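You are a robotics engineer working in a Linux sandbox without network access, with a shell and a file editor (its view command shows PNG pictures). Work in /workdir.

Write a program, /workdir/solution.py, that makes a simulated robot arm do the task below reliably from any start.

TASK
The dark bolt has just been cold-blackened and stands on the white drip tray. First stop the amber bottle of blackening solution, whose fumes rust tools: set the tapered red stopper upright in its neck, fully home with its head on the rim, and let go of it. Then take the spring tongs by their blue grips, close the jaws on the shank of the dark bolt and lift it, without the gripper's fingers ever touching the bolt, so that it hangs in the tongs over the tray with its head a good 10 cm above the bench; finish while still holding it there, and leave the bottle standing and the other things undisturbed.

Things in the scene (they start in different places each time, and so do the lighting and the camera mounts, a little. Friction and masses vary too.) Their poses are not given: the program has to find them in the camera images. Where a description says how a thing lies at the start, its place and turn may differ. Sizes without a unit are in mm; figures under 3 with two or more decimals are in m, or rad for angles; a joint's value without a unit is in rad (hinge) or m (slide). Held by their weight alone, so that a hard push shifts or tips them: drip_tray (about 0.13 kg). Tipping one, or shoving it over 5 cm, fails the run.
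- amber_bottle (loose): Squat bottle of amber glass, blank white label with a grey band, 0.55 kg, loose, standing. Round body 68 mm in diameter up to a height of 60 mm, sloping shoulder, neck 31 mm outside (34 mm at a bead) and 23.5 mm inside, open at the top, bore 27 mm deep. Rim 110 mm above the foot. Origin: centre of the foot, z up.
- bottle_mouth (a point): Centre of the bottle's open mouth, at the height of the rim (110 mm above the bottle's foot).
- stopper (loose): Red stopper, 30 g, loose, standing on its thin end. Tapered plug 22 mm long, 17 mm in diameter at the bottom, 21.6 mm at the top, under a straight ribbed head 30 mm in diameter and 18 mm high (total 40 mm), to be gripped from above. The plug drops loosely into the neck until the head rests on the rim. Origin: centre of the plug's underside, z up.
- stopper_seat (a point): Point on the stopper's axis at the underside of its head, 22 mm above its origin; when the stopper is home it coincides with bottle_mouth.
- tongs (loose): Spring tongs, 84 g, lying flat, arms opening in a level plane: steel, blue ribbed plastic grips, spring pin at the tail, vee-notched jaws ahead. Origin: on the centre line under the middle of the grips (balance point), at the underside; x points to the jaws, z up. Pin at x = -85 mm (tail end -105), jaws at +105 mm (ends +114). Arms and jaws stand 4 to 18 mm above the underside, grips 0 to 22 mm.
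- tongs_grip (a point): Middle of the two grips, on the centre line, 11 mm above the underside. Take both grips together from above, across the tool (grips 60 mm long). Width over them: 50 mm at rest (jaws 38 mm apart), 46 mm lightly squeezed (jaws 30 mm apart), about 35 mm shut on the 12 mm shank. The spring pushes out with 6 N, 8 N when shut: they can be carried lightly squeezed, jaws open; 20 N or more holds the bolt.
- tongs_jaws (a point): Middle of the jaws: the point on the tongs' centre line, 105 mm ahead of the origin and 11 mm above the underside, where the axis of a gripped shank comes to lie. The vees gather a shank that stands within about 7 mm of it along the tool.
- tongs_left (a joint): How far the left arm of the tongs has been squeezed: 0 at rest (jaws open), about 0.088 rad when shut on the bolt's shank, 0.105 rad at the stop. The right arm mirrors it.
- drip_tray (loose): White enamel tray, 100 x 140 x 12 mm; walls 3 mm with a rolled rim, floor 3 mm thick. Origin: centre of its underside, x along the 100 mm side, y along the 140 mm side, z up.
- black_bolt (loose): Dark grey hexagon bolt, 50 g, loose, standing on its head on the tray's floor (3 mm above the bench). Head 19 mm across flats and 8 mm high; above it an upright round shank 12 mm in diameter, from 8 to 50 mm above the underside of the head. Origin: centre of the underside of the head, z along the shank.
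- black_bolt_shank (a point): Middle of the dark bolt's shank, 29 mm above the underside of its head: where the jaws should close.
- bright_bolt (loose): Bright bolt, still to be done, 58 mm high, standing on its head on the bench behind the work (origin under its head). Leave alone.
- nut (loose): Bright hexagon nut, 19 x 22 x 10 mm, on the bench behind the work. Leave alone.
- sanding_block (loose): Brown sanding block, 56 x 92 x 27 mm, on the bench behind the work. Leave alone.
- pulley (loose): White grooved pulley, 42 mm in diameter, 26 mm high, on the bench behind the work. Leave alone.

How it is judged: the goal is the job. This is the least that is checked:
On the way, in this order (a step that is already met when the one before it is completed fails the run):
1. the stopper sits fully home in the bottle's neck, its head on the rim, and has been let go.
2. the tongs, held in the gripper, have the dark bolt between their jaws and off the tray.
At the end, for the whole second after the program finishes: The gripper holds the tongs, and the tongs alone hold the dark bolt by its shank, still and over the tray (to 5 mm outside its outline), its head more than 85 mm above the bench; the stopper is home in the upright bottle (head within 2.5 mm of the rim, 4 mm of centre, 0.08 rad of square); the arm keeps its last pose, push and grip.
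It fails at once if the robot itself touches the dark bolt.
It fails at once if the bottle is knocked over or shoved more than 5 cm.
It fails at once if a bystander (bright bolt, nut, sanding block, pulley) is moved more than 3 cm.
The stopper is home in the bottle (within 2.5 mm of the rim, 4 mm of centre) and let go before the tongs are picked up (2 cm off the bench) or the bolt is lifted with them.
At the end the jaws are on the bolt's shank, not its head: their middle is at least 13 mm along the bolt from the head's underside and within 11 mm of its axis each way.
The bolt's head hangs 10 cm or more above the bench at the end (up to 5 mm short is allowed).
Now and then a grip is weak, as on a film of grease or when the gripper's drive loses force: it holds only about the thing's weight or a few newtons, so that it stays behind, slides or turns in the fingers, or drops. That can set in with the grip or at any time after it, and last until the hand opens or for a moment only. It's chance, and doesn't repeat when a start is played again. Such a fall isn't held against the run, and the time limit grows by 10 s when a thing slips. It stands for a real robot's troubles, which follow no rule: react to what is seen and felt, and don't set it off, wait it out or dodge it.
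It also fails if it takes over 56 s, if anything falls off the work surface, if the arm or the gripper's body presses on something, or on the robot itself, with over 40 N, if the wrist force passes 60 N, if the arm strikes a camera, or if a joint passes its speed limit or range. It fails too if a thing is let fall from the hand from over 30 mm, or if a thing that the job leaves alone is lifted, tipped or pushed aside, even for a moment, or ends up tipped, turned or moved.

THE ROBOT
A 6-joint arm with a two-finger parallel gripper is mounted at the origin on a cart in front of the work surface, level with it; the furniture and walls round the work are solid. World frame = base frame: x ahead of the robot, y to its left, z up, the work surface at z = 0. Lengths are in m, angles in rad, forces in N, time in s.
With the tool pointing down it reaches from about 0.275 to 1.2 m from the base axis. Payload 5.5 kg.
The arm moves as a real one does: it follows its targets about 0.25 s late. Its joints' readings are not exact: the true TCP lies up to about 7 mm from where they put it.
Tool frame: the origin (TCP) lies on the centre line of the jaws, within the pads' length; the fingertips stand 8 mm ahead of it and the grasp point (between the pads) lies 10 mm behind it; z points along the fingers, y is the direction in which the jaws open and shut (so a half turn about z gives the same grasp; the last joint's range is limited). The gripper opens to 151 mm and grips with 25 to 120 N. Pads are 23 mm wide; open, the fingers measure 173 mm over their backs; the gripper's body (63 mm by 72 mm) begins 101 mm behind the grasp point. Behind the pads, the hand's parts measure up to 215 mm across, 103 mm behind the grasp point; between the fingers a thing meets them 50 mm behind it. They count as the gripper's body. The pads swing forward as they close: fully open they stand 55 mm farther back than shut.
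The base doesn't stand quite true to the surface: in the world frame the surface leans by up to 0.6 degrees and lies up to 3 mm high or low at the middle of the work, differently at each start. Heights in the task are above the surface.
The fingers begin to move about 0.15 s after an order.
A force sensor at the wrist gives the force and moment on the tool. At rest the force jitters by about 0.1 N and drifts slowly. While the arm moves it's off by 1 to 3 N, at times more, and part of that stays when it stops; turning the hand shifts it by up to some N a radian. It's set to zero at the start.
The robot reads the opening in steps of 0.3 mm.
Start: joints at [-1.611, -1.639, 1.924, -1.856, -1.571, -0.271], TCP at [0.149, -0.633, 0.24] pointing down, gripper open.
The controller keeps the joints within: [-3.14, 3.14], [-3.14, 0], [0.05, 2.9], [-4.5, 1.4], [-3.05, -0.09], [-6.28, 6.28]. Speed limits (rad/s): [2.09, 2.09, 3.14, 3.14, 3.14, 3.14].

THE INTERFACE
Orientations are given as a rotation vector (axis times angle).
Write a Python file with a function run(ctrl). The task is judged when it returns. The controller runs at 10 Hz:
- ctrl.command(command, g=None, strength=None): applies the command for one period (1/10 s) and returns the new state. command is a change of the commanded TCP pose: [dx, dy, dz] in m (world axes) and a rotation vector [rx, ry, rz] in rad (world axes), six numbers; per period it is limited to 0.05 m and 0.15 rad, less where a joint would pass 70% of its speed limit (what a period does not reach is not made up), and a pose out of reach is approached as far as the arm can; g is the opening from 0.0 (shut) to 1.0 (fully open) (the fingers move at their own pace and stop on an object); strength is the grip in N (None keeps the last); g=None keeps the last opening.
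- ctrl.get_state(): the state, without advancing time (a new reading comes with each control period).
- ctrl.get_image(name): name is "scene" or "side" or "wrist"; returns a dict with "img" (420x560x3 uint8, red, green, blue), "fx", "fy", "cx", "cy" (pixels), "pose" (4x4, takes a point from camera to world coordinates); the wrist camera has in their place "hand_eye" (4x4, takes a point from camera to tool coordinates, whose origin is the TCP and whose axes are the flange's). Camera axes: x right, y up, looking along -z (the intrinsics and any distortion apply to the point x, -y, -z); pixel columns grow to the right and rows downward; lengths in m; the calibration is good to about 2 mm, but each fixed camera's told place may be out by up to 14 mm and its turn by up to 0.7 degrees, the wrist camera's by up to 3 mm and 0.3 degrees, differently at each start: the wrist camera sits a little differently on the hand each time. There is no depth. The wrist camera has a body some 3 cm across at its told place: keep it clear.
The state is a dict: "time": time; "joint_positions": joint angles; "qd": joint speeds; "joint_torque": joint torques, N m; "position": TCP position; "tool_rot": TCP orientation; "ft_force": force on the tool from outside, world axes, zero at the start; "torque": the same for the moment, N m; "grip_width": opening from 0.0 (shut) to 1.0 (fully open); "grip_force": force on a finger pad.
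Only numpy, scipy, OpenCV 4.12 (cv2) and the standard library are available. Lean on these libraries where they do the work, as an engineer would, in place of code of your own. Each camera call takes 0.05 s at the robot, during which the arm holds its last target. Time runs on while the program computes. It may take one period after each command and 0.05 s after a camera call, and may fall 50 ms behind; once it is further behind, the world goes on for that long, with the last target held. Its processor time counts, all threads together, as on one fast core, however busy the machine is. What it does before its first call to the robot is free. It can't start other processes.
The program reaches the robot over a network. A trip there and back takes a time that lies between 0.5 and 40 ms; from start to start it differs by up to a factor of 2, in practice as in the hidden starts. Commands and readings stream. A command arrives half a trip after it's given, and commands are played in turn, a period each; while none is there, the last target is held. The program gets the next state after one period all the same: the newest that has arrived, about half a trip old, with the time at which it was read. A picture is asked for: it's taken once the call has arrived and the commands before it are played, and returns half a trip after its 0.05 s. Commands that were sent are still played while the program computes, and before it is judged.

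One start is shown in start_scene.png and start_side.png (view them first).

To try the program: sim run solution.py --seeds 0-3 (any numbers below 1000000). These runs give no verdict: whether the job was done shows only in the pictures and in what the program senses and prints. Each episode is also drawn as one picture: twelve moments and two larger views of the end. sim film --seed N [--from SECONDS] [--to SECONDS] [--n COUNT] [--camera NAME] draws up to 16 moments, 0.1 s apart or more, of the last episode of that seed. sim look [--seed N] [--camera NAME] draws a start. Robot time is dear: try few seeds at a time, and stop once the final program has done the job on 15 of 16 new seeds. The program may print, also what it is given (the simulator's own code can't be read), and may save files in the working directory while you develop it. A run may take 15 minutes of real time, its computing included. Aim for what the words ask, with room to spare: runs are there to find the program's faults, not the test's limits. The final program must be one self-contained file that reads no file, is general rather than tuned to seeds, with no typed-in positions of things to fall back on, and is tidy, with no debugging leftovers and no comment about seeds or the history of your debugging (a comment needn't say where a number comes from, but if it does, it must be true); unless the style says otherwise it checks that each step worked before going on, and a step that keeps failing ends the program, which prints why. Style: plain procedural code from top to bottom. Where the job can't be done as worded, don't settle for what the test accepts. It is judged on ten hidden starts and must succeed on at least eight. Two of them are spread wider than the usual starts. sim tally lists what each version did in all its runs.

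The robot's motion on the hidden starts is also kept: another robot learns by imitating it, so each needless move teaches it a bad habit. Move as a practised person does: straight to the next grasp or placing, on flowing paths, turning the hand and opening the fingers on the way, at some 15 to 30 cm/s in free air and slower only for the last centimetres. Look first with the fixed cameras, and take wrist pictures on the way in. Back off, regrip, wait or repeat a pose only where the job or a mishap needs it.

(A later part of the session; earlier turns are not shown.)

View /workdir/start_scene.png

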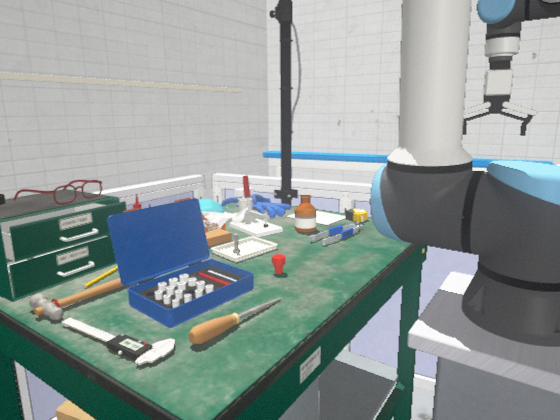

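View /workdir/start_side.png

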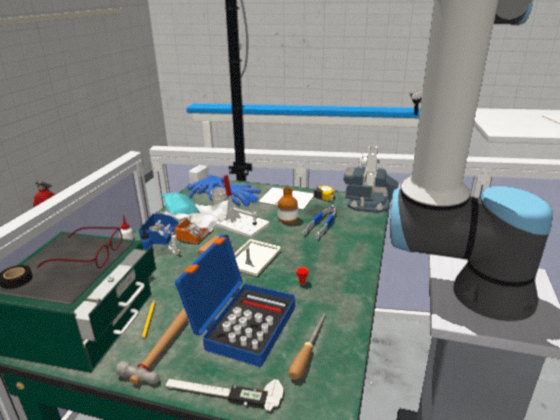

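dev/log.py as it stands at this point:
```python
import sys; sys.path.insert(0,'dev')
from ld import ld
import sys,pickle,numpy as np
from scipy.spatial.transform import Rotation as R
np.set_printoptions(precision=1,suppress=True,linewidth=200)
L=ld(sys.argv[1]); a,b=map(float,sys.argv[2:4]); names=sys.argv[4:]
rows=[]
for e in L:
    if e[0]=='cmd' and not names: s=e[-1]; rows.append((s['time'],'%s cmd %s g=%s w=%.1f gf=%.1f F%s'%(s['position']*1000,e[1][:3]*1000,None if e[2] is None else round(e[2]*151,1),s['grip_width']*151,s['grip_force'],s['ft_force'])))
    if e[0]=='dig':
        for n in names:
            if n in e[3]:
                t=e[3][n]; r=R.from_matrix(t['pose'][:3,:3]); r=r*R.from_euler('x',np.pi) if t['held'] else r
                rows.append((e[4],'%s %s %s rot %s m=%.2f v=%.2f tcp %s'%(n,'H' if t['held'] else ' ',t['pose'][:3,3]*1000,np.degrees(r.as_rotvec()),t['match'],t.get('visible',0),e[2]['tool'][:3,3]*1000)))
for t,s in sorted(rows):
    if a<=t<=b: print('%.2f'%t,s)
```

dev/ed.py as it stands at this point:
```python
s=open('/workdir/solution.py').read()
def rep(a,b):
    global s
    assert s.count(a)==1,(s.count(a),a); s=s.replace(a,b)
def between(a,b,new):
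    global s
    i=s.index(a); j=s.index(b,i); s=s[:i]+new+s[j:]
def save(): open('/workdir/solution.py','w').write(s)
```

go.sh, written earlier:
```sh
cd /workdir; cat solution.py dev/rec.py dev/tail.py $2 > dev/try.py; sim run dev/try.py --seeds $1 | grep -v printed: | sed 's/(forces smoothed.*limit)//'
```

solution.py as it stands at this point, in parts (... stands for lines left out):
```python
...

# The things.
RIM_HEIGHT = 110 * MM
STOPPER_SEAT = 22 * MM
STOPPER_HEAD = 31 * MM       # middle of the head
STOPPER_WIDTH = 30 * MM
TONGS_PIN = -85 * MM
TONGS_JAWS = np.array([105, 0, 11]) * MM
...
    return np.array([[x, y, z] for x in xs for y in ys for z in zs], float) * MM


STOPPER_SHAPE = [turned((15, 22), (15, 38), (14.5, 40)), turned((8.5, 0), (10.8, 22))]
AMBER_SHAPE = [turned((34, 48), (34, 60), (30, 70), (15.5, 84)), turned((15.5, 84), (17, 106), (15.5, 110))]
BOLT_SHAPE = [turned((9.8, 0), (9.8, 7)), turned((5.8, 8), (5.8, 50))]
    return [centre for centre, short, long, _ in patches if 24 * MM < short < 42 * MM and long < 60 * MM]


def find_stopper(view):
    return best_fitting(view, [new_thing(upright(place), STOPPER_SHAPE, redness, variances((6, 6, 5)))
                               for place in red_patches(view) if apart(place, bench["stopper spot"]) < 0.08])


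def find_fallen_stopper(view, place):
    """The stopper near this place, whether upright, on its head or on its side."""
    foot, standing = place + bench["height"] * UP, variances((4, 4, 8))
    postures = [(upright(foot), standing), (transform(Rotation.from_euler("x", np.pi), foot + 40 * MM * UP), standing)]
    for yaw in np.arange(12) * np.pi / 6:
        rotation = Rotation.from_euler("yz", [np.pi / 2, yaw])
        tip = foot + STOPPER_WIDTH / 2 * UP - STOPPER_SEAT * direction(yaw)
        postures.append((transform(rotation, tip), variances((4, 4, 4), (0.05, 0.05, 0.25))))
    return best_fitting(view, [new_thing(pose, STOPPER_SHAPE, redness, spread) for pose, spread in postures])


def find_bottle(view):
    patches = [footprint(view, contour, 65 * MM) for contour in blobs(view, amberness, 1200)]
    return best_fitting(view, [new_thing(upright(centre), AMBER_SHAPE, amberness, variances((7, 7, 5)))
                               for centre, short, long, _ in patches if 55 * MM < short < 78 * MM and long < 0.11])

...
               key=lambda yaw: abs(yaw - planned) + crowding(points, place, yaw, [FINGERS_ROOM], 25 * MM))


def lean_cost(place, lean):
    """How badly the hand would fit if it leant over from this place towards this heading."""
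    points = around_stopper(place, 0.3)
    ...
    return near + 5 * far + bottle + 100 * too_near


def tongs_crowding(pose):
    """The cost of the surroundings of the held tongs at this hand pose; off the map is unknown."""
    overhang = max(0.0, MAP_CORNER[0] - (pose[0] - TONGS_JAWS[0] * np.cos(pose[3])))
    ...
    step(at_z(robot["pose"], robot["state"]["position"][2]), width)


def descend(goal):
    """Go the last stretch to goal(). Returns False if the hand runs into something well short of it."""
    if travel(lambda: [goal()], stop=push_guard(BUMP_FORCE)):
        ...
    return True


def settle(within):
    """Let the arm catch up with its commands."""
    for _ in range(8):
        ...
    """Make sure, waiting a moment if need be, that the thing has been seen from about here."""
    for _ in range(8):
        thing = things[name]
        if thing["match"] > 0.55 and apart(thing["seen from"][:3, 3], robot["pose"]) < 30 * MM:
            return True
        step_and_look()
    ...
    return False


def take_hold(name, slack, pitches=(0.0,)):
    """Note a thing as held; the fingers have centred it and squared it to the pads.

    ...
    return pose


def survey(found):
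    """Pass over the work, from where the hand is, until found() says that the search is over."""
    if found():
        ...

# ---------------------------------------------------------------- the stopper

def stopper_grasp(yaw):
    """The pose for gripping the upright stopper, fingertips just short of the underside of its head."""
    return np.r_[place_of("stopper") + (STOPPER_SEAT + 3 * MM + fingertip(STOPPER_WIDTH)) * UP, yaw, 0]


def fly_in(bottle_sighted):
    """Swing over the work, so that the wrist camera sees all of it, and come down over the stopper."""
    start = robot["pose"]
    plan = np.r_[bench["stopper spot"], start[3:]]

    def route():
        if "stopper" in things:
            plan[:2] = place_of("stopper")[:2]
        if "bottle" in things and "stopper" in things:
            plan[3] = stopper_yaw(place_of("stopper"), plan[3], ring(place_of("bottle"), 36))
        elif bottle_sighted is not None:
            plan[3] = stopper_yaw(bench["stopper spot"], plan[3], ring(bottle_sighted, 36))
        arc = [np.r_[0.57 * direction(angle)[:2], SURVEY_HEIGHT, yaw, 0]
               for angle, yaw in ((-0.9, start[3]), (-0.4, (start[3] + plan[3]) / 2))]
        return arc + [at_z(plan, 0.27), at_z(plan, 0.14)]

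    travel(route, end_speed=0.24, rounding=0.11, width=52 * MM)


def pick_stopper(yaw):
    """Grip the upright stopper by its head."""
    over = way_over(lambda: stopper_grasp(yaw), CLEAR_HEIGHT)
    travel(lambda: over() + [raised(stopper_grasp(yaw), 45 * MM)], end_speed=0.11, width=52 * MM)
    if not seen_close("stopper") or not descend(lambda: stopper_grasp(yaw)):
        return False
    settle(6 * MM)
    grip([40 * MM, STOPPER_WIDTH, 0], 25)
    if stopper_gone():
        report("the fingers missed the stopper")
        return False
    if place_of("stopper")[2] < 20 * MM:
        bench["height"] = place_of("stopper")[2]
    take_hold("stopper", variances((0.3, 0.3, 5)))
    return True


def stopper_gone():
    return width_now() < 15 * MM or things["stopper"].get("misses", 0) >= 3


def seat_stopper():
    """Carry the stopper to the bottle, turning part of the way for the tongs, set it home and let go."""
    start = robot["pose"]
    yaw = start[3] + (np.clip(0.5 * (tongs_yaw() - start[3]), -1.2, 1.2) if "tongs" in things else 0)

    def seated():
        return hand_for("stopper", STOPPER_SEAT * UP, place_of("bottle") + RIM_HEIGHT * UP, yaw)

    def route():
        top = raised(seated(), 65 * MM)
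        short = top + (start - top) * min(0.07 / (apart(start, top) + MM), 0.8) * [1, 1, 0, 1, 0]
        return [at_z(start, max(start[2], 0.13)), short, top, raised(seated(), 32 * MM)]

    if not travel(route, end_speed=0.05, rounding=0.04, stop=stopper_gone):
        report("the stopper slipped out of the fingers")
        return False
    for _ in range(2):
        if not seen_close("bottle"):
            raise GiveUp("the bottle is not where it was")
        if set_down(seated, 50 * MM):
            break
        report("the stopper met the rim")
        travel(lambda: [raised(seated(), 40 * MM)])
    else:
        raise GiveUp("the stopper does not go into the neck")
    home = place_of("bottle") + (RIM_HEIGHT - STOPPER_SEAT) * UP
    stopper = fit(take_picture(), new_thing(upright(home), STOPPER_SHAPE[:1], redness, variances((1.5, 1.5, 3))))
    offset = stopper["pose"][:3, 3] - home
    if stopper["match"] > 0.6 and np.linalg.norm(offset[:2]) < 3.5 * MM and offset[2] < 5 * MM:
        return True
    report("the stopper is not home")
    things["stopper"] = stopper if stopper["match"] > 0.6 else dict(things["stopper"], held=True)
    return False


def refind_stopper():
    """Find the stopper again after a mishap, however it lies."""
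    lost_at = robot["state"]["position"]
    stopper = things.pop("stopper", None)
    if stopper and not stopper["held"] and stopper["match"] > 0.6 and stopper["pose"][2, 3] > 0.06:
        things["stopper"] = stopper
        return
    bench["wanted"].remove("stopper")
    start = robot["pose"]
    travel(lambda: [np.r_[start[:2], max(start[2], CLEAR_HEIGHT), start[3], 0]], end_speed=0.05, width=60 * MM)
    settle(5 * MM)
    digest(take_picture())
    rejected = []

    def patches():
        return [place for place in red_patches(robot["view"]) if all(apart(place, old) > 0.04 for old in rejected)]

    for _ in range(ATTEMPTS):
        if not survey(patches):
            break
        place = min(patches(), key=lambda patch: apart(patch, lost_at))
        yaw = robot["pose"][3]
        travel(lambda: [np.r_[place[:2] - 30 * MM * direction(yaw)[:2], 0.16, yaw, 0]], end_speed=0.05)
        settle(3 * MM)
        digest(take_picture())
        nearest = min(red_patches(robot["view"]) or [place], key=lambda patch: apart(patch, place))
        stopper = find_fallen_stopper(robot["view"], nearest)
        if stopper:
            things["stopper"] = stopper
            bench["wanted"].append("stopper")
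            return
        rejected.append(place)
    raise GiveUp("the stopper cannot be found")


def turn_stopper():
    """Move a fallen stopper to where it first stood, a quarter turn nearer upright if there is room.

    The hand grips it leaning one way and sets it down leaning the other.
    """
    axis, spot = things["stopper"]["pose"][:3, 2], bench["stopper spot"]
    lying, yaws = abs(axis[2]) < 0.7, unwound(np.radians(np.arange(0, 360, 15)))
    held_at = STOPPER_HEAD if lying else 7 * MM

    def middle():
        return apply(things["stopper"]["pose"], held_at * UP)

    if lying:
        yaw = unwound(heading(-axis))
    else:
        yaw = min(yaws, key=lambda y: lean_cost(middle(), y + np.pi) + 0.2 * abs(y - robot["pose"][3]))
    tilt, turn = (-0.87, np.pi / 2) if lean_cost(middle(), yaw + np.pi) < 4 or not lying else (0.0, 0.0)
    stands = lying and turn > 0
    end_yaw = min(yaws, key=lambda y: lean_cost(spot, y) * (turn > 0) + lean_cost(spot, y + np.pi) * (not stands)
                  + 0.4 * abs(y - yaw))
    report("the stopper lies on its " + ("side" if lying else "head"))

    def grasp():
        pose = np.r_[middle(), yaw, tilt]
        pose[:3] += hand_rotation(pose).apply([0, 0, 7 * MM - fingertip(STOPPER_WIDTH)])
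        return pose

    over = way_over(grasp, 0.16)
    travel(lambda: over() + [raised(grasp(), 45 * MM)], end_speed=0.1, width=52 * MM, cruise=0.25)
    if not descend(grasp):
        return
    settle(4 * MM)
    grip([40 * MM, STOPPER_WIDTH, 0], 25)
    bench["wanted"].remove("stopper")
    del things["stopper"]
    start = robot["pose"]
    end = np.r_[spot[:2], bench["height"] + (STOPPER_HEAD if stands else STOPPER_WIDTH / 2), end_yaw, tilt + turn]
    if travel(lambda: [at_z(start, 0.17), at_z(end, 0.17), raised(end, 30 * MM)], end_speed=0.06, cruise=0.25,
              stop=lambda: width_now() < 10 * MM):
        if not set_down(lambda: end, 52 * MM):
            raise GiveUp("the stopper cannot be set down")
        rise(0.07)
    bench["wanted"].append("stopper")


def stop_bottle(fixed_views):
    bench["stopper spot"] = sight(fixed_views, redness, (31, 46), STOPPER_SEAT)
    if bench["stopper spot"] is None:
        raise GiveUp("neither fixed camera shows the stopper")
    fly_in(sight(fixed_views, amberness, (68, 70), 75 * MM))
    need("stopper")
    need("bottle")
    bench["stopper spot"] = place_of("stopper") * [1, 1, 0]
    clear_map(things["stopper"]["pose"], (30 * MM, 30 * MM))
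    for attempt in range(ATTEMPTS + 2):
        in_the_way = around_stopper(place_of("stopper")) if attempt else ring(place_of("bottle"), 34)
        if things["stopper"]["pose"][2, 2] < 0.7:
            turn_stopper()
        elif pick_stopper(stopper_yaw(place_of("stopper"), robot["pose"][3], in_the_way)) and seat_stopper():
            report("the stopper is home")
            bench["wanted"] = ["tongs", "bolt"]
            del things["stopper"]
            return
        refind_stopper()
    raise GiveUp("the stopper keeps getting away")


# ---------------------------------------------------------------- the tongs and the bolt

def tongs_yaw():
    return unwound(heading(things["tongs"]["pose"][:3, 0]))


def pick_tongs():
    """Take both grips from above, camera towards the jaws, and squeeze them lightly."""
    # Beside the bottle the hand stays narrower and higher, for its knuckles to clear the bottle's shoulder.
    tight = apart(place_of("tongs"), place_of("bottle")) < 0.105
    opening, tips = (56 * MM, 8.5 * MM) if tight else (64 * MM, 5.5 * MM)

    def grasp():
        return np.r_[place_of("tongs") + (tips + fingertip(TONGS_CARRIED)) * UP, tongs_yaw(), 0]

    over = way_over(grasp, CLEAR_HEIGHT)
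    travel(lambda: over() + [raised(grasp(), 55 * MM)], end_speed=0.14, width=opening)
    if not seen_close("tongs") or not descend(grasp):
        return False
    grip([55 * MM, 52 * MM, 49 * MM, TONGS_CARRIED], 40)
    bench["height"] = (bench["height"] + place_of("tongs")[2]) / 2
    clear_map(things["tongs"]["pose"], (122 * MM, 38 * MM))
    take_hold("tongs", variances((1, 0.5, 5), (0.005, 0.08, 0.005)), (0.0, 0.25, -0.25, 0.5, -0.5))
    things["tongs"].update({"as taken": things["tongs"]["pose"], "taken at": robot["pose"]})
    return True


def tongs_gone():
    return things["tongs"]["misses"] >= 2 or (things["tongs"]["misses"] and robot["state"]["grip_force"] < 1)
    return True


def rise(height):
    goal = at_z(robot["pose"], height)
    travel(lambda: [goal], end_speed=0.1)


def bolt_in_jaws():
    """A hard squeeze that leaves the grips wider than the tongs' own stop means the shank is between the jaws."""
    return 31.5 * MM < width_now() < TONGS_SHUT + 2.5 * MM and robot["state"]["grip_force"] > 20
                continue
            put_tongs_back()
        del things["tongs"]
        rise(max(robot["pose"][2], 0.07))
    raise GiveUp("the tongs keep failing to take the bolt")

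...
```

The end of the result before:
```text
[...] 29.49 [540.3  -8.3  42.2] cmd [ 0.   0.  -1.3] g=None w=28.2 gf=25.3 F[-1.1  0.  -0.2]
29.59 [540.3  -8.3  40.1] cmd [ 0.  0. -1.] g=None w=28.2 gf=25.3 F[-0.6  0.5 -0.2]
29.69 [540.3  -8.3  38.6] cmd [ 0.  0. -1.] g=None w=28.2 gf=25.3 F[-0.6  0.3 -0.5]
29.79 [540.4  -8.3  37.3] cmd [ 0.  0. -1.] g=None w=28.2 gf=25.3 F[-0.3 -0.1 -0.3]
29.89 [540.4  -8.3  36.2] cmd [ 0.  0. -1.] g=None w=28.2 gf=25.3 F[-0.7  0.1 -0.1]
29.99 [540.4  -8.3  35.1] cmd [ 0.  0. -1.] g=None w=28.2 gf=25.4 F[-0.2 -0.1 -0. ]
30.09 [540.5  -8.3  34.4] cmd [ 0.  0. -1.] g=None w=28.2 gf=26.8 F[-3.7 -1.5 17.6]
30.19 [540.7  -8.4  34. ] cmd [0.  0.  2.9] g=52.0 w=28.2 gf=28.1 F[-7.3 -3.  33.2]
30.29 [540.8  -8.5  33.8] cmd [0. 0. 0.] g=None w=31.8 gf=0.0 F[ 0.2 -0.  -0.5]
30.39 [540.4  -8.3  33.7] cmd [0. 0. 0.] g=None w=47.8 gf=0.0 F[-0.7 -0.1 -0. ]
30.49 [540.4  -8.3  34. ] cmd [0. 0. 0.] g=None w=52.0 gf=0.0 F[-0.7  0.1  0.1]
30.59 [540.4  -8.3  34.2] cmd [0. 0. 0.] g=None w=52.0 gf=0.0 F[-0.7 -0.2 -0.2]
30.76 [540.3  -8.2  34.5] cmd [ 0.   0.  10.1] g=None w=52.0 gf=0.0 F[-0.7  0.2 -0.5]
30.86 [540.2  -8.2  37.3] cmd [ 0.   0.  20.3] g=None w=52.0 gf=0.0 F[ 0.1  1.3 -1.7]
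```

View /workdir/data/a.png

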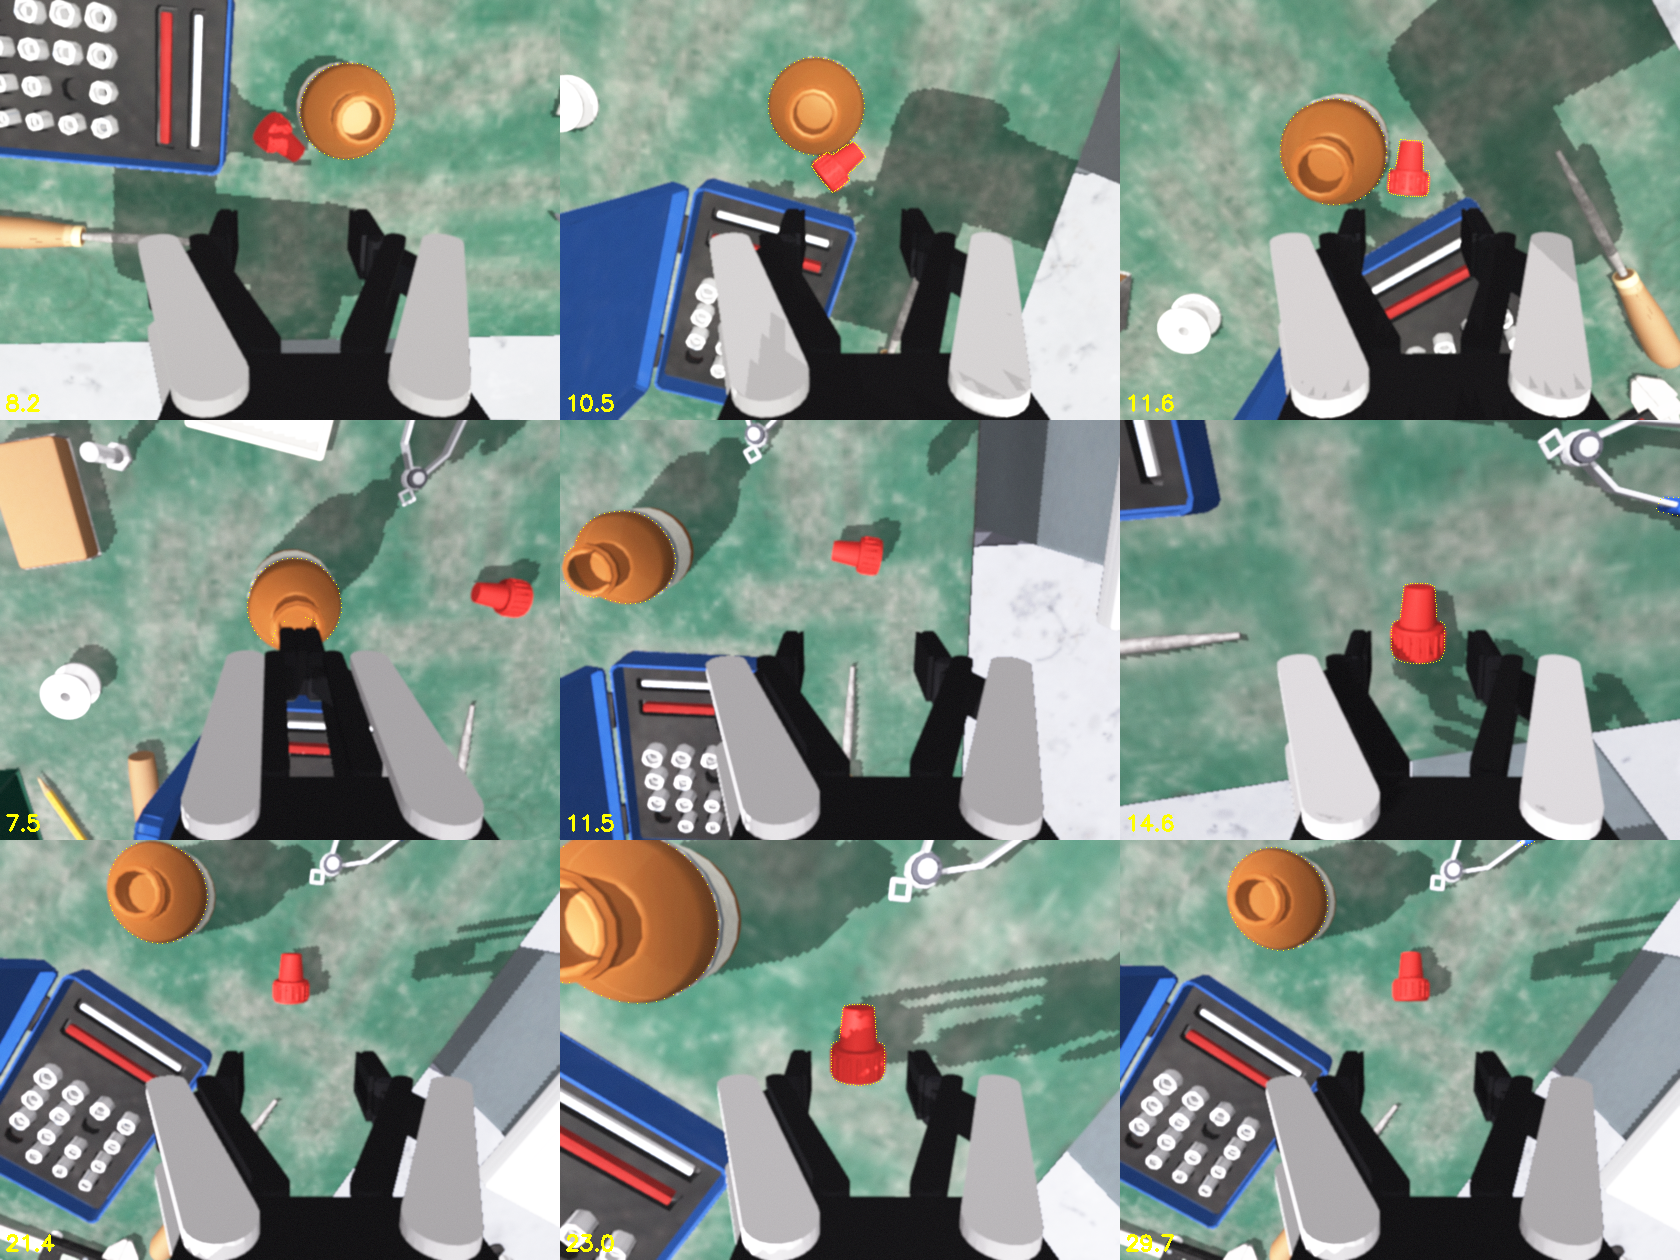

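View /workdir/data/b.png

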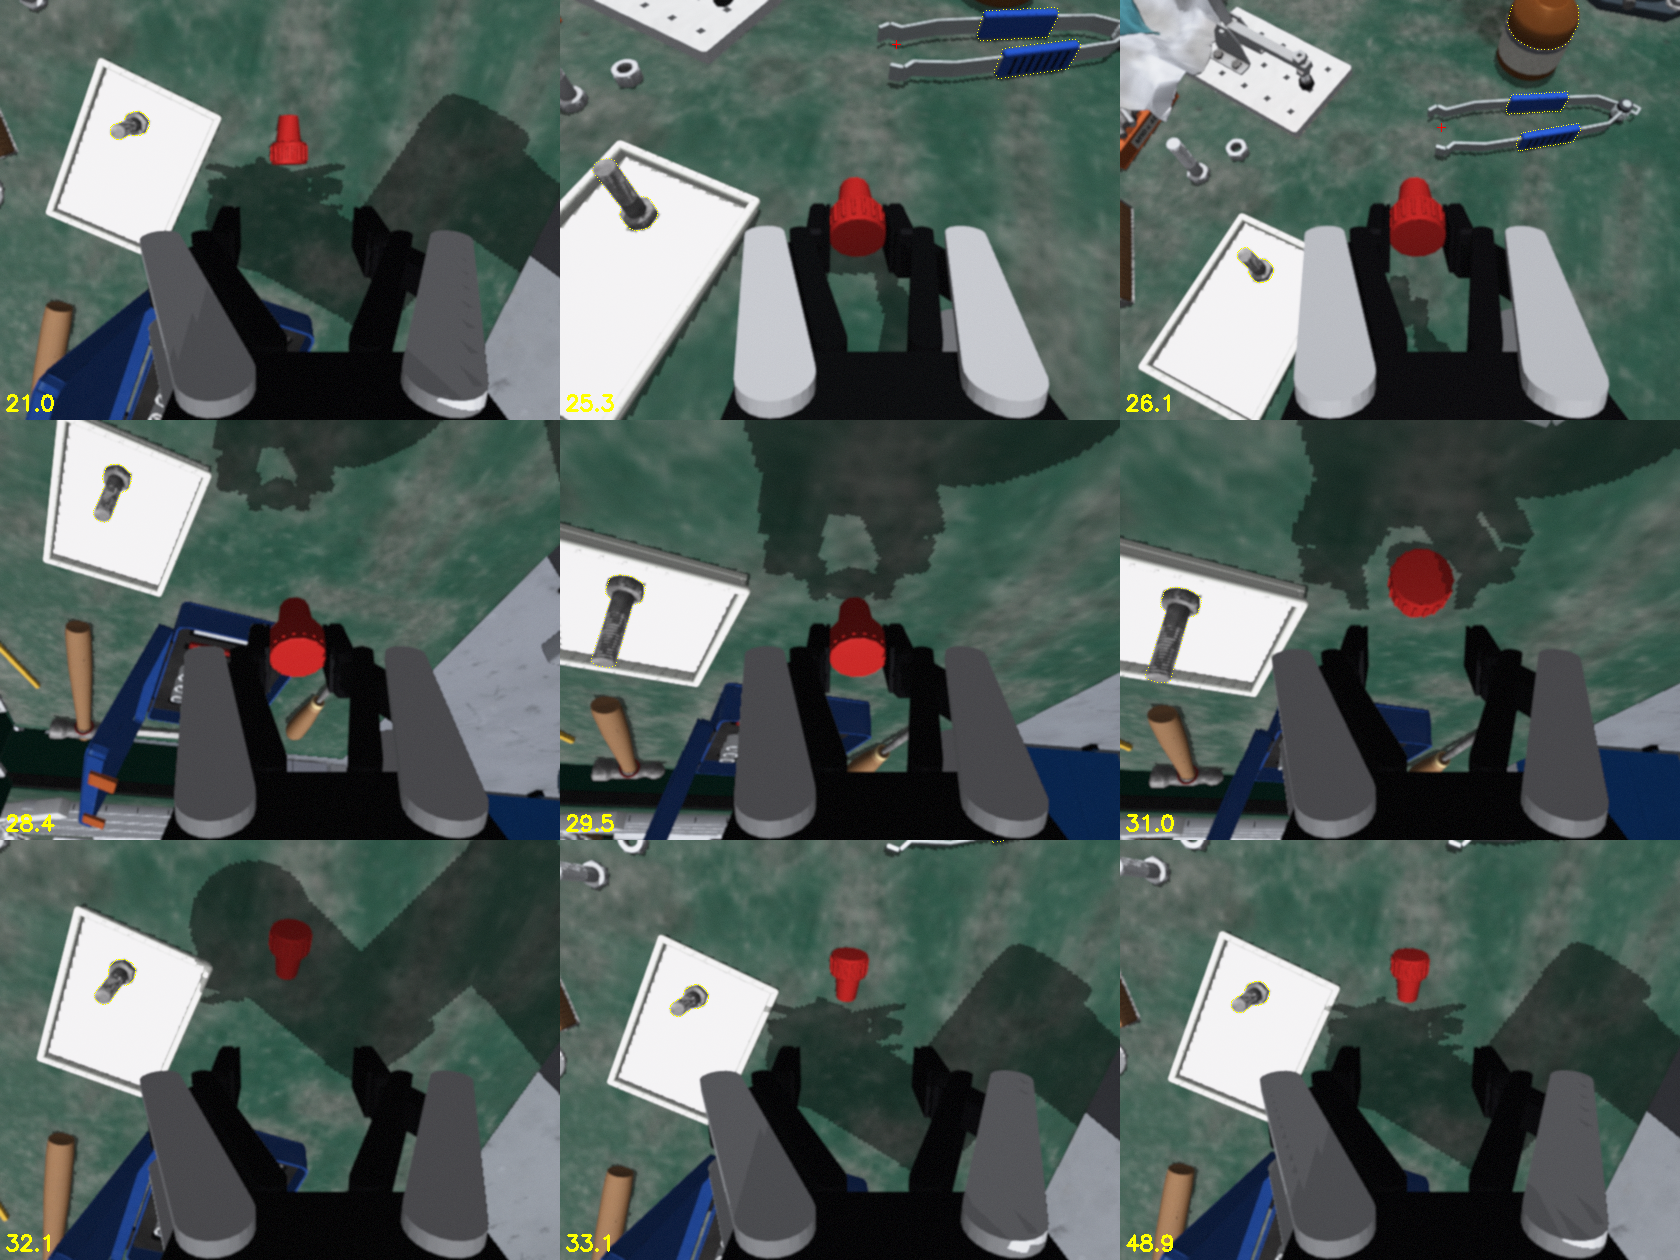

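```bash
cd /workdir; python3 dev/log.py data/r_225252617.pkl 23.6 27.5 | awk 'NR%2==0'; python3 dev/log.py data/r_225252617.pkl 32.5 35| awk 'NR%2==0'; cd dev; python3 - <<'E'
from ed import *
rep('''STOPPER_SEAT = 22 * MM
STOPPER_HEAD = 31 * MM       # middle of the head
STOPPER_WIDTH = 30 * MM''','''PLUG_LENGTH = 22 * MM        # the stopper's origin is taken at its seat, between plug and head
HEAD_HEIGHT = 18 * MM
HEAD_WIDTH = 30 * MM''')
rep('[turned((15, 22), (15, 38), (14.5, 40)), turned((8.5, 0), (10.8, 22))]','[turned((15, 0), (15, 16), (14.5, 18)), turned((8.5, -22), (10.8, 0))]')
between('def find_stopper','def find_bottle','''def find_stopper(view):
    near = [place for place in red_patches(view) if apart(place, bench["stopper spot"]) < 0.08]
    return best_fitting(view, [new_thing(upright(place + PLUG_LENGTH * UP), STOPPER_SHAPE, redness, variances((6, 6, 5)))
                               for place in near])


def find_fallen_stopper(view, place):
    """The stopper at this place: upright, on its head, or on its side with the plug level or down."""
    postures = [(0, 0, PLUG_LENGTH), (np.pi, 0, HEAD_HEIGHT)]
    postures += [(np.pi / 2 - 0.15, yaw, HEAD_WIDTH / 2) for yaw in np.arange(12) * np.pi / 6]
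    candidates = []
    for pitch, yaw, height in postures:
        pose = transform(Rotation.from_euler("yz", [pitch, yaw]), place + (bench["height"] + height) * UP)
        spread = variances((4, 4, 8)) if pitch in (0, np.pi) else variances((4, 4, 3), (0.15, 0.15, 0.25))
        candidates.append(new_thing(pose, STOPPER_SHAPE, redness, spread))
    return best_fitting(view, candidates)


''')
between('def lean_cost','def tongs_crowding','''def room_at_stopper(place, yaw, tilt):
    """The gap that a leaning hand at this place leaves to the bottle and the dark bolt."""
    fingers, knuckles = (0, 14 * MM, 40 * MM), (0.07 * tilt, 22 * MM + 0.07 * abs(tilt), 60 * MM)
    tests = [(ring(place_of("bottle"), 34), fingers), (ring(place_of("bottle"), 28), knuckles)]
    if "bolt" in things:
        tests.append((ring(place_of("bolt"), 16), (0.02 * tilt, 24 * MM, 45 * MM)))
    return min(gaps(points, place, yaw, rectangle).min() for points, rectangle in tests)


''')
between('def descend','def settle','''def descend(goal, cruise=CRUISE_SPEED):
    """Go the last stretch to goal(). Returns False if the hand runs into something well short of it."""
    if travel(lambda: [goal()], stop=push_guard(BUMP_FORCE), cruise=cruise):
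        return True
    ease_off()
    report("the hand ran into something")
    return robot["pose"][2] - goal()[2] < 5 * MM


''')
between('def take_hold','def survey','''def pitch_in_hand(pose):
    """The tilt of the hand at which a thing with this pose in it is upright."""
    return np.arctan2(-pose[0, 2], -pose[2, 2])


def take_hold(name, doubt, slack, pitches=(0.0,)):
    """Note a thing as held; the fingers have centred it and squared it to the pads.

    The doubt is the covariance of its pose. Should it slip, it is looked for within the slack,
    another covariance, around each of these changes of pitch.
    """
    pose = np.linalg.inv(tool_now()) @ things[name]["pose"]
    pose = transform(Rotation.from_euler("xy", [np.pi, pitch_in_hand(pose)]), pose[:3, 3] * [1, 0, 1])
    things[name].update(held=True, pose=pose, covariance=doubt, slack=slack, pitches=pitches, misses=0)


def hand_for(name, point, target, yaw, tilt=0.0):
    """The hand pose that brings a point of the held thing to the target."""
    pose = np.r_[0, 0, 0, yaw, tilt]
    pose[:3] = target - hand_rotation(pose).apply(apply(things[name]["pose"], point))
    return pose


def rise(height):
    goal = at_z(robot["pose"], height)
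    if height > robot["pose"][2] + 5 * MM:
        travel(lambda: [goal], end_speed=0.1)


''')
rep('''def rise(height):
    goal = at_z(robot["pose"], height)
    travel(lambda: [goal], end_speed=0.1)


''','')
rep('rise(max(robot["pose"][2], 0.07))','rise(0.07)')
rep('''take_hold("tongs", variances((1, 0.5, 5), (0.005, 0.08, 0.005)), (0.0, 0.25, -0.25, 0.5, -0.5))''','''take_hold("tongs", variances((2, 1, 0.3), (0.003, 0.003, 0.02)), variances((1, 0.5, 5), (0.005, 0.08, 0.005)),
              (0.0, 0.25, -0.25, 0.5, -0.5))''')
between('def stopper_grasp','# ---------------------------------------------------------------- the tongs','''def fly_in(bottle_sighted):
    """Swing over the work, so that the wrist camera sees all of it, and come down over the stopper."""
    start = robot["pose"]
    plan = np.r_[bench["stopper spot"], start[3:]]

    def route():
        if "stopper" in things:
            plan[:2] = place_of("stopper")[:2]
        if "bottle" in things and "stopper" in things:
            plan[3] = stopper_yaw(place_of("stopper"), plan[3], ring(place_of("bottle"), 36))
        elif bottle_sighted is not None:
            plan[3] = stopper_yaw(bench["stopper spot"], plan[3], ring(bottle_sighted, 36))
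        arc = [np.r_[0.57 * direction(angle)[:2], SURVEY_HEIGHT, yaw, 0]
               for angle, yaw in ((-0.9, start[3]), (-0.4, (start[3] + plan[3]) / 2))]
        return arc + [at_z(plan, 0.27), at_z(plan, 0.14)]

    travel(route, end_speed=0.24, rounding=0.11, width=52 * MM)


def stopper_gone():
    return width_now() < 12 * MM or things["stopper"].get("misses", 0) >= 3


def pick_stopper(yaw, tilt=0.0, along=HEAD_HEIGHT / 2):
    """Grip the stopper this far along its axis from its seat, the fingertips a little beyond that point."""
    fallen = things["stopper"]["pose"][2, 2] < 0.7
    if room_at_stopper(place_of("stopper"), yaw, tilt) <= 0 and place_of("stopper")[2] < 0.06:
        raise GiveUp("the hand has no room at the stopper")

    def grasp():
        pose = np.r_[apply(things["stopper"]["pose"], along * UP), yaw, tilt]
        pose[:3] += hand_rotation(pose).apply((6 * MM - fingertip(HEAD_WIDTH)) * UP)
        return pose

    # A fallen stopper may lie among other things, so the hand feels its way down to it.
    above, speed = (85 * MM, 0.08) if fallen else (45 * MM, 0.13)
    over = way_over(grasp, CLEAR_HEIGHT)
    travel(lambda: over() + [raised(grasp(), above)], end_speed=speed, width=52 * MM)
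    if not seen_close("stopper") or not descend(grasp, speed):
        return False
    settle(6 * MM)
    grip([40 * MM, HEAD_WIDTH, 0], 25)
    if stopper_gone():
        report("the fingers missed the stopper")
        return False
    doubt = variances((2, 1, 1), (0.01, 0.15, 0.01)) if fallen else variances((2, 1, 0.3))
    take_hold("stopper", doubt, variances((0.3, 0.3, 5)) + fallen * doubt)
    return True


def set_stopper_down(goal):
    """Lower the stopper to goal() and on until it touches, and let go. False if it stops short or is gone."""
    touched = push_guard(TOUCH_FORCE)
    if travel(lambda: [raised(goal(), 3 * MM)], end_speed=0.01, stop=lambda: touched() or stopper_gone()):
        while not (touched() or stopper_gone()) and robot["pose"][2] > goal()[2] - 12 * MM:
            step(raised(robot["pose"], -1 * MM))
    if stopper_gone() or robot["state"]["position"][2] - goal()[2] > 14 * MM:
        ease_off()
        return False
    ease_off(50 * MM)
    wait_for_fingers()
    return True


def seat_stopper():
    """Carry the stopper to the bottle, set it home, let go, and see that it is home."""
    start, stopper, bottle = robot["pose"], things["stopper"], place_of("bottle")
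    leaning = abs(pitch_in_hand(stopper["pose"])) > 0.3
    if leaning:
        # Picked up from its side: the hand leans over the middle of the work to hold it upright.
        yaw = unwound(heading(bottle) + (np.pi / 2 if heading(bottle) > -0.15 else -np.pi / 2))
    else:
        # Part of the turn for the tongs is made on the way.
        yaw = start[3] + (np.clip((tongs_yaw() - start[3]) / 2, -1, 1) if "tongs" in things else 0)
    aside = 0.0

    def seated():
        mouth = place_of("bottle") + RIM_HEIGHT * UP + aside * direction(yaw)
        return hand_for("stopper", np.zeros(3), mouth, yaw, leaning * pitch_in_hand(stopper["pose"]))

    def route():
        top = raised(seated(), 62 * MM)
        short = top + (start - top) * min(0.07 / (apart(start, top) + MM), 0.8) * [1, 1, 0, 1, 1]
        return [at_z(start, max(start[2], CLEAR_HEIGHT if leaning else 0.13)), short, top, raised(seated(), 30 * MM)]

    travel(route, end_speed=0.06, rounding=0.04, stop=stopper_gone)
    for aside in (0.0, 3 * MM, -3 * MM):
        if not stopper_gone() and not seen_close("bottle"):
            raise GiveUp("the bottle is not where it was")
        if not stopper_gone() and set_stopper_down(seated):
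            break
        if stopper_gone():
            report("the stopper slipped out of the fingers")
            return False
        report("the stopper met the rim")
        travel(lambda: [raised(seated(), 45 * MM)])
    else:
        raise GiveUp("the stopper does not go into the neck")

    mouth = place_of("bottle") + RIM_HEIGHT * UP
    head = fit(take_picture(), new_thing(upright(mouth), STOPPER_SHAPE[:1], redness, variances((1.5, 1.5, 3))))
    offset = head["pose"][:3, 3] - mouth
    if head["match"] > 0.6 and np.linalg.norm(offset[:2]) < 3.5 * MM and offset[2] < 5 * MM:
        return True
    report("the stopper is not home")
    if head["match"] > 0.6:
        things["stopper"] = head
    return False


def lay_stopper_down(yaw, tilt, along):
    """Pick up a stopper that cannot be seated as it lies, and lay it on its side where it first stood."""
    if not pick_stopper(yaw, tilt, along):
        return
    start, spot = robot["pose"], bench["stopper spot"]
    end_yaw = roomy_yaw(spot, (-0.5, 0.5))

    def laid():
        pose = hand_for("stopper", np.zeros(3), spot, end_yaw, -tilt)
        points = hand_rotation(pose).apply(apply(things["stopper"]["pose"], np.vstack(STOPPER_SHAPE)))
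        return at_z(pose, bench["height"] - points[:, 2].min())

    if travel(lambda: [at_z(start, CLEAR_HEIGHT), at_z(laid(), CLEAR_HEIGHT), raised(laid(), 40 * MM)],
              end_speed=0.08, stop=stopper_gone):
        if not set_stopper_down(laid) and not stopper_gone():
            raise GiveUp("the stopper cannot be laid down")


def roomy_yaw(place, tilts):
    """A yaw, near the present one, that leaves room at this place for the hand at these tilts."""
    return min(unwound(np.radians(np.arange(0, 360, 15))), key=lambda yaw: abs(yaw - robot["pose"][3])
               - 300 * min(20 * MM, *(room_at_stopper(place, yaw, tilt) for tilt in tilts)))


def refind_stopper():
    """Find the stopper again after a mishap, however it lies."""
    lost_at, stopper = robot["state"]["position"], things["stopper"]
    if not stopper["held"] and stopper["match"] > 0.6 and stopper["pose"][2, 3] > 0.06:
        return
    del things["stopper"]
    bench["wanted"].remove("stopper")
    start, rejected = robot["pose"], []
    height = max(start[2], CLEAR_HEIGHT)
    travel(lambda: [at_z(start, height), np.r_[start[:2], height, start[3], 0]], end_speed=0.03, width=56 * MM)
    settle(4 * MM)
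    digest(take_picture())

    def patches():
        return [place for place in red_patches(robot["view"]) if all(apart(place, old) > 0.04 for old in rejected)]

    for _ in range(ATTEMPTS):
        if not survey(patches):
            break
        place, yaw = min(patches(), key=lambda patch: apart(patch, lost_at)), robot["pose"][3]
        # Its posture is told from close by, with the camera nearly above it.
        outlook = np.r_[(place - 30 * MM * direction(yaw))[:2], CLEAR_HEIGHT, yaw, 0]
        if apart(outlook, robot["pose"]) > 0.05 or robot["pose"][2] > 0.22:
            travel(lambda: [outlook], end_speed=0.03)
            settle(4 * MM)
            digest(take_picture())
            place = min(patches() or [place], key=lambda patch: apart(patch, place))
        stopper = find_fallen_stopper(robot["view"], place)
        if stopper:
            things["stopper"] = stopper
            bench["wanted"].append("stopper")
            return
        rejected.append(place)
    raise GiveUp("the stopper cannot be found")


def stop_bottle(fixed_views):
    bench["stopper spot"] = sight(fixed_views, redness, (31, 46), PLUG_LENGTH)
    if bench["stopper spot"] is None:
        raise GiveUp("neither fixed camera shows the stopper")
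    fly_in(sight(fixed_views, amberness, (68, 70), 75 * MM))
    need("stopper")
    need("bottle")
    bench["stopper spot"] = place_of("stopper") * [1, 1, 0]
    bench["height"] = (place_of("stopper")[2] - PLUG_LENGTH + place_of("bottle")[2]) / 2
    clear_map(things["stopper"]["pose"], (30 * MM, 30 * MM))
    for attempt in range(ATTEMPTS + 1):
        place, axis, held = place_of("stopper"), things["stopper"]["pose"][:3, 2], False
        if axis[2] > 0.7:
            in_the_way = around_stopper(place) if attempt else ring(place_of("bottle"), 34)
            held = pick_stopper(stopper_yaw(place, robot["pose"][3], in_the_way))
        elif axis[2] < -0.7:
            report("the stopper stands on its head")
            lay_stopper_down(roomy_yaw(place, [-0.55]), -0.55, -15 * MM)
        elif room_at_stopper(place, heading(axis), 0.45) > 0:
            report("the stopper lies on its side")
            held = pick_stopper(unwound(heading(axis)), 0.45, 11 * MM)
        else:
            report("the stopper lies where the hand cannot lean")
            lay_stopper_down(unwound(heading(axis)), 0.0, HEAD_HEIGHT / 2)
        if held and seat_stopper():
            report("the stopper is home")
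            del things["stopper"]
            bench["wanted"] = ["tongs", "bolt"]
            return
        refind_stopper()
    raise GiveUp("the stopper keeps getting away")


''')
rep('''apart(thing["seen from"][:3, 3], robot["pose"]) < 30 * MM''','''apart(thing["seen from"][:3, 3], robot["pose"]) < 35 * MM''')
save()
E
cd ..; grep -n "STOPPER_SEAT\|STOPPER_HEAD\|STOPPER_WIDTH\|set_down" solution.py; sed -i "s/'set_down'/'set_stopper_down'/; s/ m%.2f\"%(k\[:4\],'H' if v\['held'\] else '',(v\[\"pose\"\]\[:3,3\]\/MM).round(1),/ a%s m%.2f\"%(k[:4],'H' if v['held'] else '',(v['pose'][:3,3]\/MM).round(1),v['pose'][:3,2].round(2) if k=='stopper' else round(float(pitch_in_hand(v['pose'])),2) if v['held'] else '',/" dev/tail.py; sed -i '2i np.set_printoptions(suppress=True)' dev/tail.py; bash dev/go.sh 11-13 dev/inj_stopper.py
```

```text
23.70 [438.7  80.4  13.6] cmd [-0.   0.  10.1] g=None w=27.9 gf=25.3 F[-0.1 -0.  -0.2]
23.97 [438.3  80.4  26.1] cmd [ 0.   0.  30.4] g=None w=28.8 gf=13.5 F[ 0.4 -0.7 -2. ]
24.23 [439.4  80.2  71.2] cmd [-0.1 -0.  32.5] g=None w=28.8 gf=13.5 F[-0.5 -1.4 -1.6]
24.50 [440.2  80.  120. ] cmd [  0.    0.  -32.5] g=None w=28.8 gf=13.5 F[-0.1  0.6  3.6]
24.77 [439.2  80.2  92.6] cmd [  0.    0.  -15.6] g=None w=28.8 gf=13.5 F[ 0.1 -0.4  2.7]
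25.04 [438.5  80.3  57.9] cmd [ -0.    0.  -10.1] g=None w=28.8 gf=13.5 F[ 1.  -0.7 -0.7]
25.31 [438.3  80.4  36.7] cmd [ 0.   0.  -4.6] g=None w=28.8 gf=13.5 F[-0.6 -1.3  0.1]
25.57 [438.2  80.4  24.2] cmd [ 0.   0.  -2.1] g=None w=28.8 gf=13.5 F[-0.1 -0.1  0.3]
25.85 [438.1  80.4  18.2] cmd [ 0.  0. -1.] g=None w=28.8 gf=13.5 F[-0.1 -0.1  0.3]
26.05 [438.2  80.4  16.3] cmd [ 0.  0. -1.] g=None w=28.8 gf=13.5 F[-0.1 -0.6  0.3]
26.25 [438.2  80.4  14.3] cmd [ 0.  0. -1.] g=None w=28.8 gf=13.5 F[-0.5 -0.5  0.2]
26.45 [438.3  80.4  12.4] cmd [ 0.  0. -1.] g=None w=28.8 gf=13.5 F[-0.5 -0.5  2.1]
26.65 [438.3  80.4  10.4] cmd [ 0.  0. -1.] g=None w=28.8 gf=13.5 F[-0.  -0.5  1.8]
26.85 [438.3  80.4   8.4] cmd [ 0.  0. -1.] g=None w=29.1 gf=13.5 F[-0.2 -0.2  1.8]
27.05 [439.3  80.2   7.4] cmd [0.  0.  2.8] g=52.0 w=28.2 gf=28.1 F[-7.9  2.2 32.3]
27.25 [438.3  80.4   6.9] cmd [0. 0. 0.] g=None w=48.1 gf=0.0 F[ 0.3 -0.3  0.3]
27.45 [438.2  80.4   7.4] cmd [0. 0. 0.] g=None w=52.0 gf=0.0 F[0.3 0.1 0.2]
32.68 [441.6  77.9  24.4] cmd [ 0.1 -0.  -3.7] g=None w=52.0 gf=0.0 F[ 0.3 -0.4 -0.8]
32.88 [441.8  77.8  16.8] cmd [0. 0. 0.] g=None w=52.0 gf=0.0 F[-0.2  0.6  0.2]
33.08 [441.9  77.7  13.5] cmd [0. 0. 0.] g=40.0 w=52.0 gf=0.0 F[-0.5 -0.1  0.1]
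33.28 [442.   77.7  12.6] cmd [0. 0. 0.] g=0.0 w=36.3 gf=0.0 F[-0.3  0.1  0. ]
33.48 [442.1  77.7  12.6] cmd [0. 0. 0.] g=None w=27.9 gf=26.2 F[-0.5 -0.1  2.2]
33.75 [441.9  77.7  17.6] cmd [ 0.   0.  20.3] g=None w=29.6 gf=1.0 F[-0.3  0.3 -1.5]
34.02 [442.9  78.1  52.6] cmd [ 0.   0.  32.5] g=None w=2.8 gf=0.0 F[-1.1 -1.3 -0.6]
34.29 [443.5  78.2  96.7] cmd [0.  0.  7.2] g=60.0 w=14.2 gf=0.0 F[-0.6  0.6  0.7]
34.56 [442.9  77.1 118. ] cmd [0.  0.  7.2] g=60.0 w=57.0 gf=0.0 F[0.1 1.  1.2]
34.83 [442.5  76.7 133. ] cmd [0.  0.  7.2] g=60.0 w=60.1 gf=0.0 F[0.7 0.5 1.2]
seed 11: ran (22.35 s, 0.06 s of it while the program computed)
  peaks : {'wrist_N': 11.16, 'joint_speed': 0.57}
       5.4 pick_stopper True w=28.2 gf=24.7 F[-3.1  0.2 10.4] p[440.6  79.3  31. ] yaw -1.34 stopH[-0.2  0.  10.3] a[ 0. -0. -1.] m1.00 bott[560.7  63.   -1.5] a m0.96
    INJECT
      6.9 s: the stopper slipped out of the fingers
       9.2 refind_stopper None w=55.9 gf=0.0 F[ 0.  -0.7  0.7] p[403.4 104.  180.1] yaw -1.62 bott[559.3  62.9  -0.1] a m0.96 stop[395.4  76.9  14.7] a[-0.97  0.14  0.18] m1.00
      9.2 s: the stopper lies on its side
       13.5 pick_stopper True w=27.4 gf=24.9 F[-1.4  0.8  4.1] p[387.9  75.1  22.4] yaw -3.29 bolt[ 561.7 -113.8    6.1] a m0.80 tong[ 436.  -102.1    2.3] a m1.00 stopH[-6.2  0.   7.7] a[ 0.84 -0.   -0.54] m0.86
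     21.0 s: the bottle cannot be seen where expected
     21.0 s: giving up: the bottle is not where it was
    saved /workdir/data/r_225534579.pkl
seed 12: ran (17.36 s, 0.05 s of it while the program computed)
  peaks : {'wrist_N': 12.81, 'joint_speed': 0.47}
       5.0 pick_stopper True w=28.2 gf=24.6 F[-4.6  1.2 12.1] p[541.4  -6.8  35.7] yaw -1.34 stopH[-0.2  0.  10.2] a[ 0. -0. -1.] m0.96 bolt[670.5  23.7   5.6] a m1.00
    INJECT
      6.3 s: the stopper slipped out of the fingers
       8.3 refind_stopper None w=55.9 gf=0.0 F[-0.6 -0.3 -0.4] p[ 543.5 -105.4  180.1] yaw -0.63 tong[ 446.6 -195.3    5. ] a m0.95 bott[ 468.3 -281.7    4.8] a m1.00 bolt[669.4  23.9   5.3] a m1.00 stop[ 569.3 -120.1   18.2] a[ 0.8  -0.56  0.21] m0.91
      8.3 s: the stopper lies on its side
       11.5 pick_stopper True w=27.9 gf=25.6 F[-1.  -0.3  5. ] p[ 576.9 -125.9   21.8] yaw -0.62 tong[ 446.1 -195.3    4.5] a m0.92 stopH[-8.2 -0.   8.2] a[ 0.75 -0.   -0.67] m0.89
     16.0 s: the bottle cannot be seen where expected
     16.0 s: giving up: the bottle is not where it was
    saved /workdir/data/r_225504052.pkl
seed 13: ran (32.4 s, 0.16 s of it while the program computed)
  peaks : {'wrist_N': 11.71, 'joint_speed': 0.46}
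       5.2 pick_stopper True w=28.2 gf=24.7 F[-2.4  1.   9.4] p[552.   11.4  35. ] yaw -1.34 bolt[648.5  28.2   4.1] a m1.00 stopH[-0.1  0.   9.9] a[ 0. -0. -1.] m0.88
    INJECT
      6.5 s: the stopper slipped out of the fingers
       8.4 refind_stopper None w=55.9 gf=0.0 F[1.  0.5 0.2] p[ 564.6 -131.8  180. ] yaw -0.60 bott[ 523.1 -305.3    3.8] a m1.00 bolt[647.2  27.5   3.7] a m1.00 tong[ 430.7 -115.5    6.2] a m1.00 stop[ 588.9 -144.    19.6] a[-0.  0. -1.] m1.00
      8.4 s: the stopper stands on its head
       11.9 pick_stopper True w=17.0 gf=25.2 F[-1.4  0.8  4.9] p[ 589.7 -143.7   36.6] yaw -0.52 bolt[648.9  28.8   3.5] a m1.00 stopH[-8.4  0.  13.5] a[-0.52 -0.    0.85] m0.95
       16.3 set_stopper_down True w=50.0 gf=0.0 F[ 0.6 -0.1 -0.1] p[562.6   4.4  30.7] yaw -0.52 bolt[645.9  28.7   5.4] a m0.85 tong[ 430.2 -115.9    6. ] a m0.91 stopH[-8.  -0.  13.2] a[-0.51  0.01  0.86] m1.00
       18.3 refind_stopper None w=55.9 gf=0.0 F[ 0.2  0.3 -0.2] p[562.6   4.5 179.9] yaw -0.52 bolt[647.   26.5   5.6] a m1.00 tong[ 429.7 -115.3    4.7] a m0.97 stop[563.6   1.3  16.4] a[-0.85  0.49  0.21] m0.91
     18.3 s: the stopper lies on its side
       24.0 pick_stopper True w=27.9 gf=25.8 F[-1.   0.5  3.9] p[555.8   7.1  21.7] yaw 2.62 stopH[-8.1 -0.   7.9] a[ 0.76 -0.   -0.65] m0.86
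     31.1 s: the bottle cannot be seen where expected
     31.1 s: giving up: the bottle is not where it was
    saved /workdir/data/r_225560848.pkl
seed 11 drawn, picture: /workdir/pics/film_23_11.png
seed 12 drawn, picture: /workdir/pics/film_23_12.png
seed 13 drawn, picture: /workdir/pics/film_23_13.png
3 run
```

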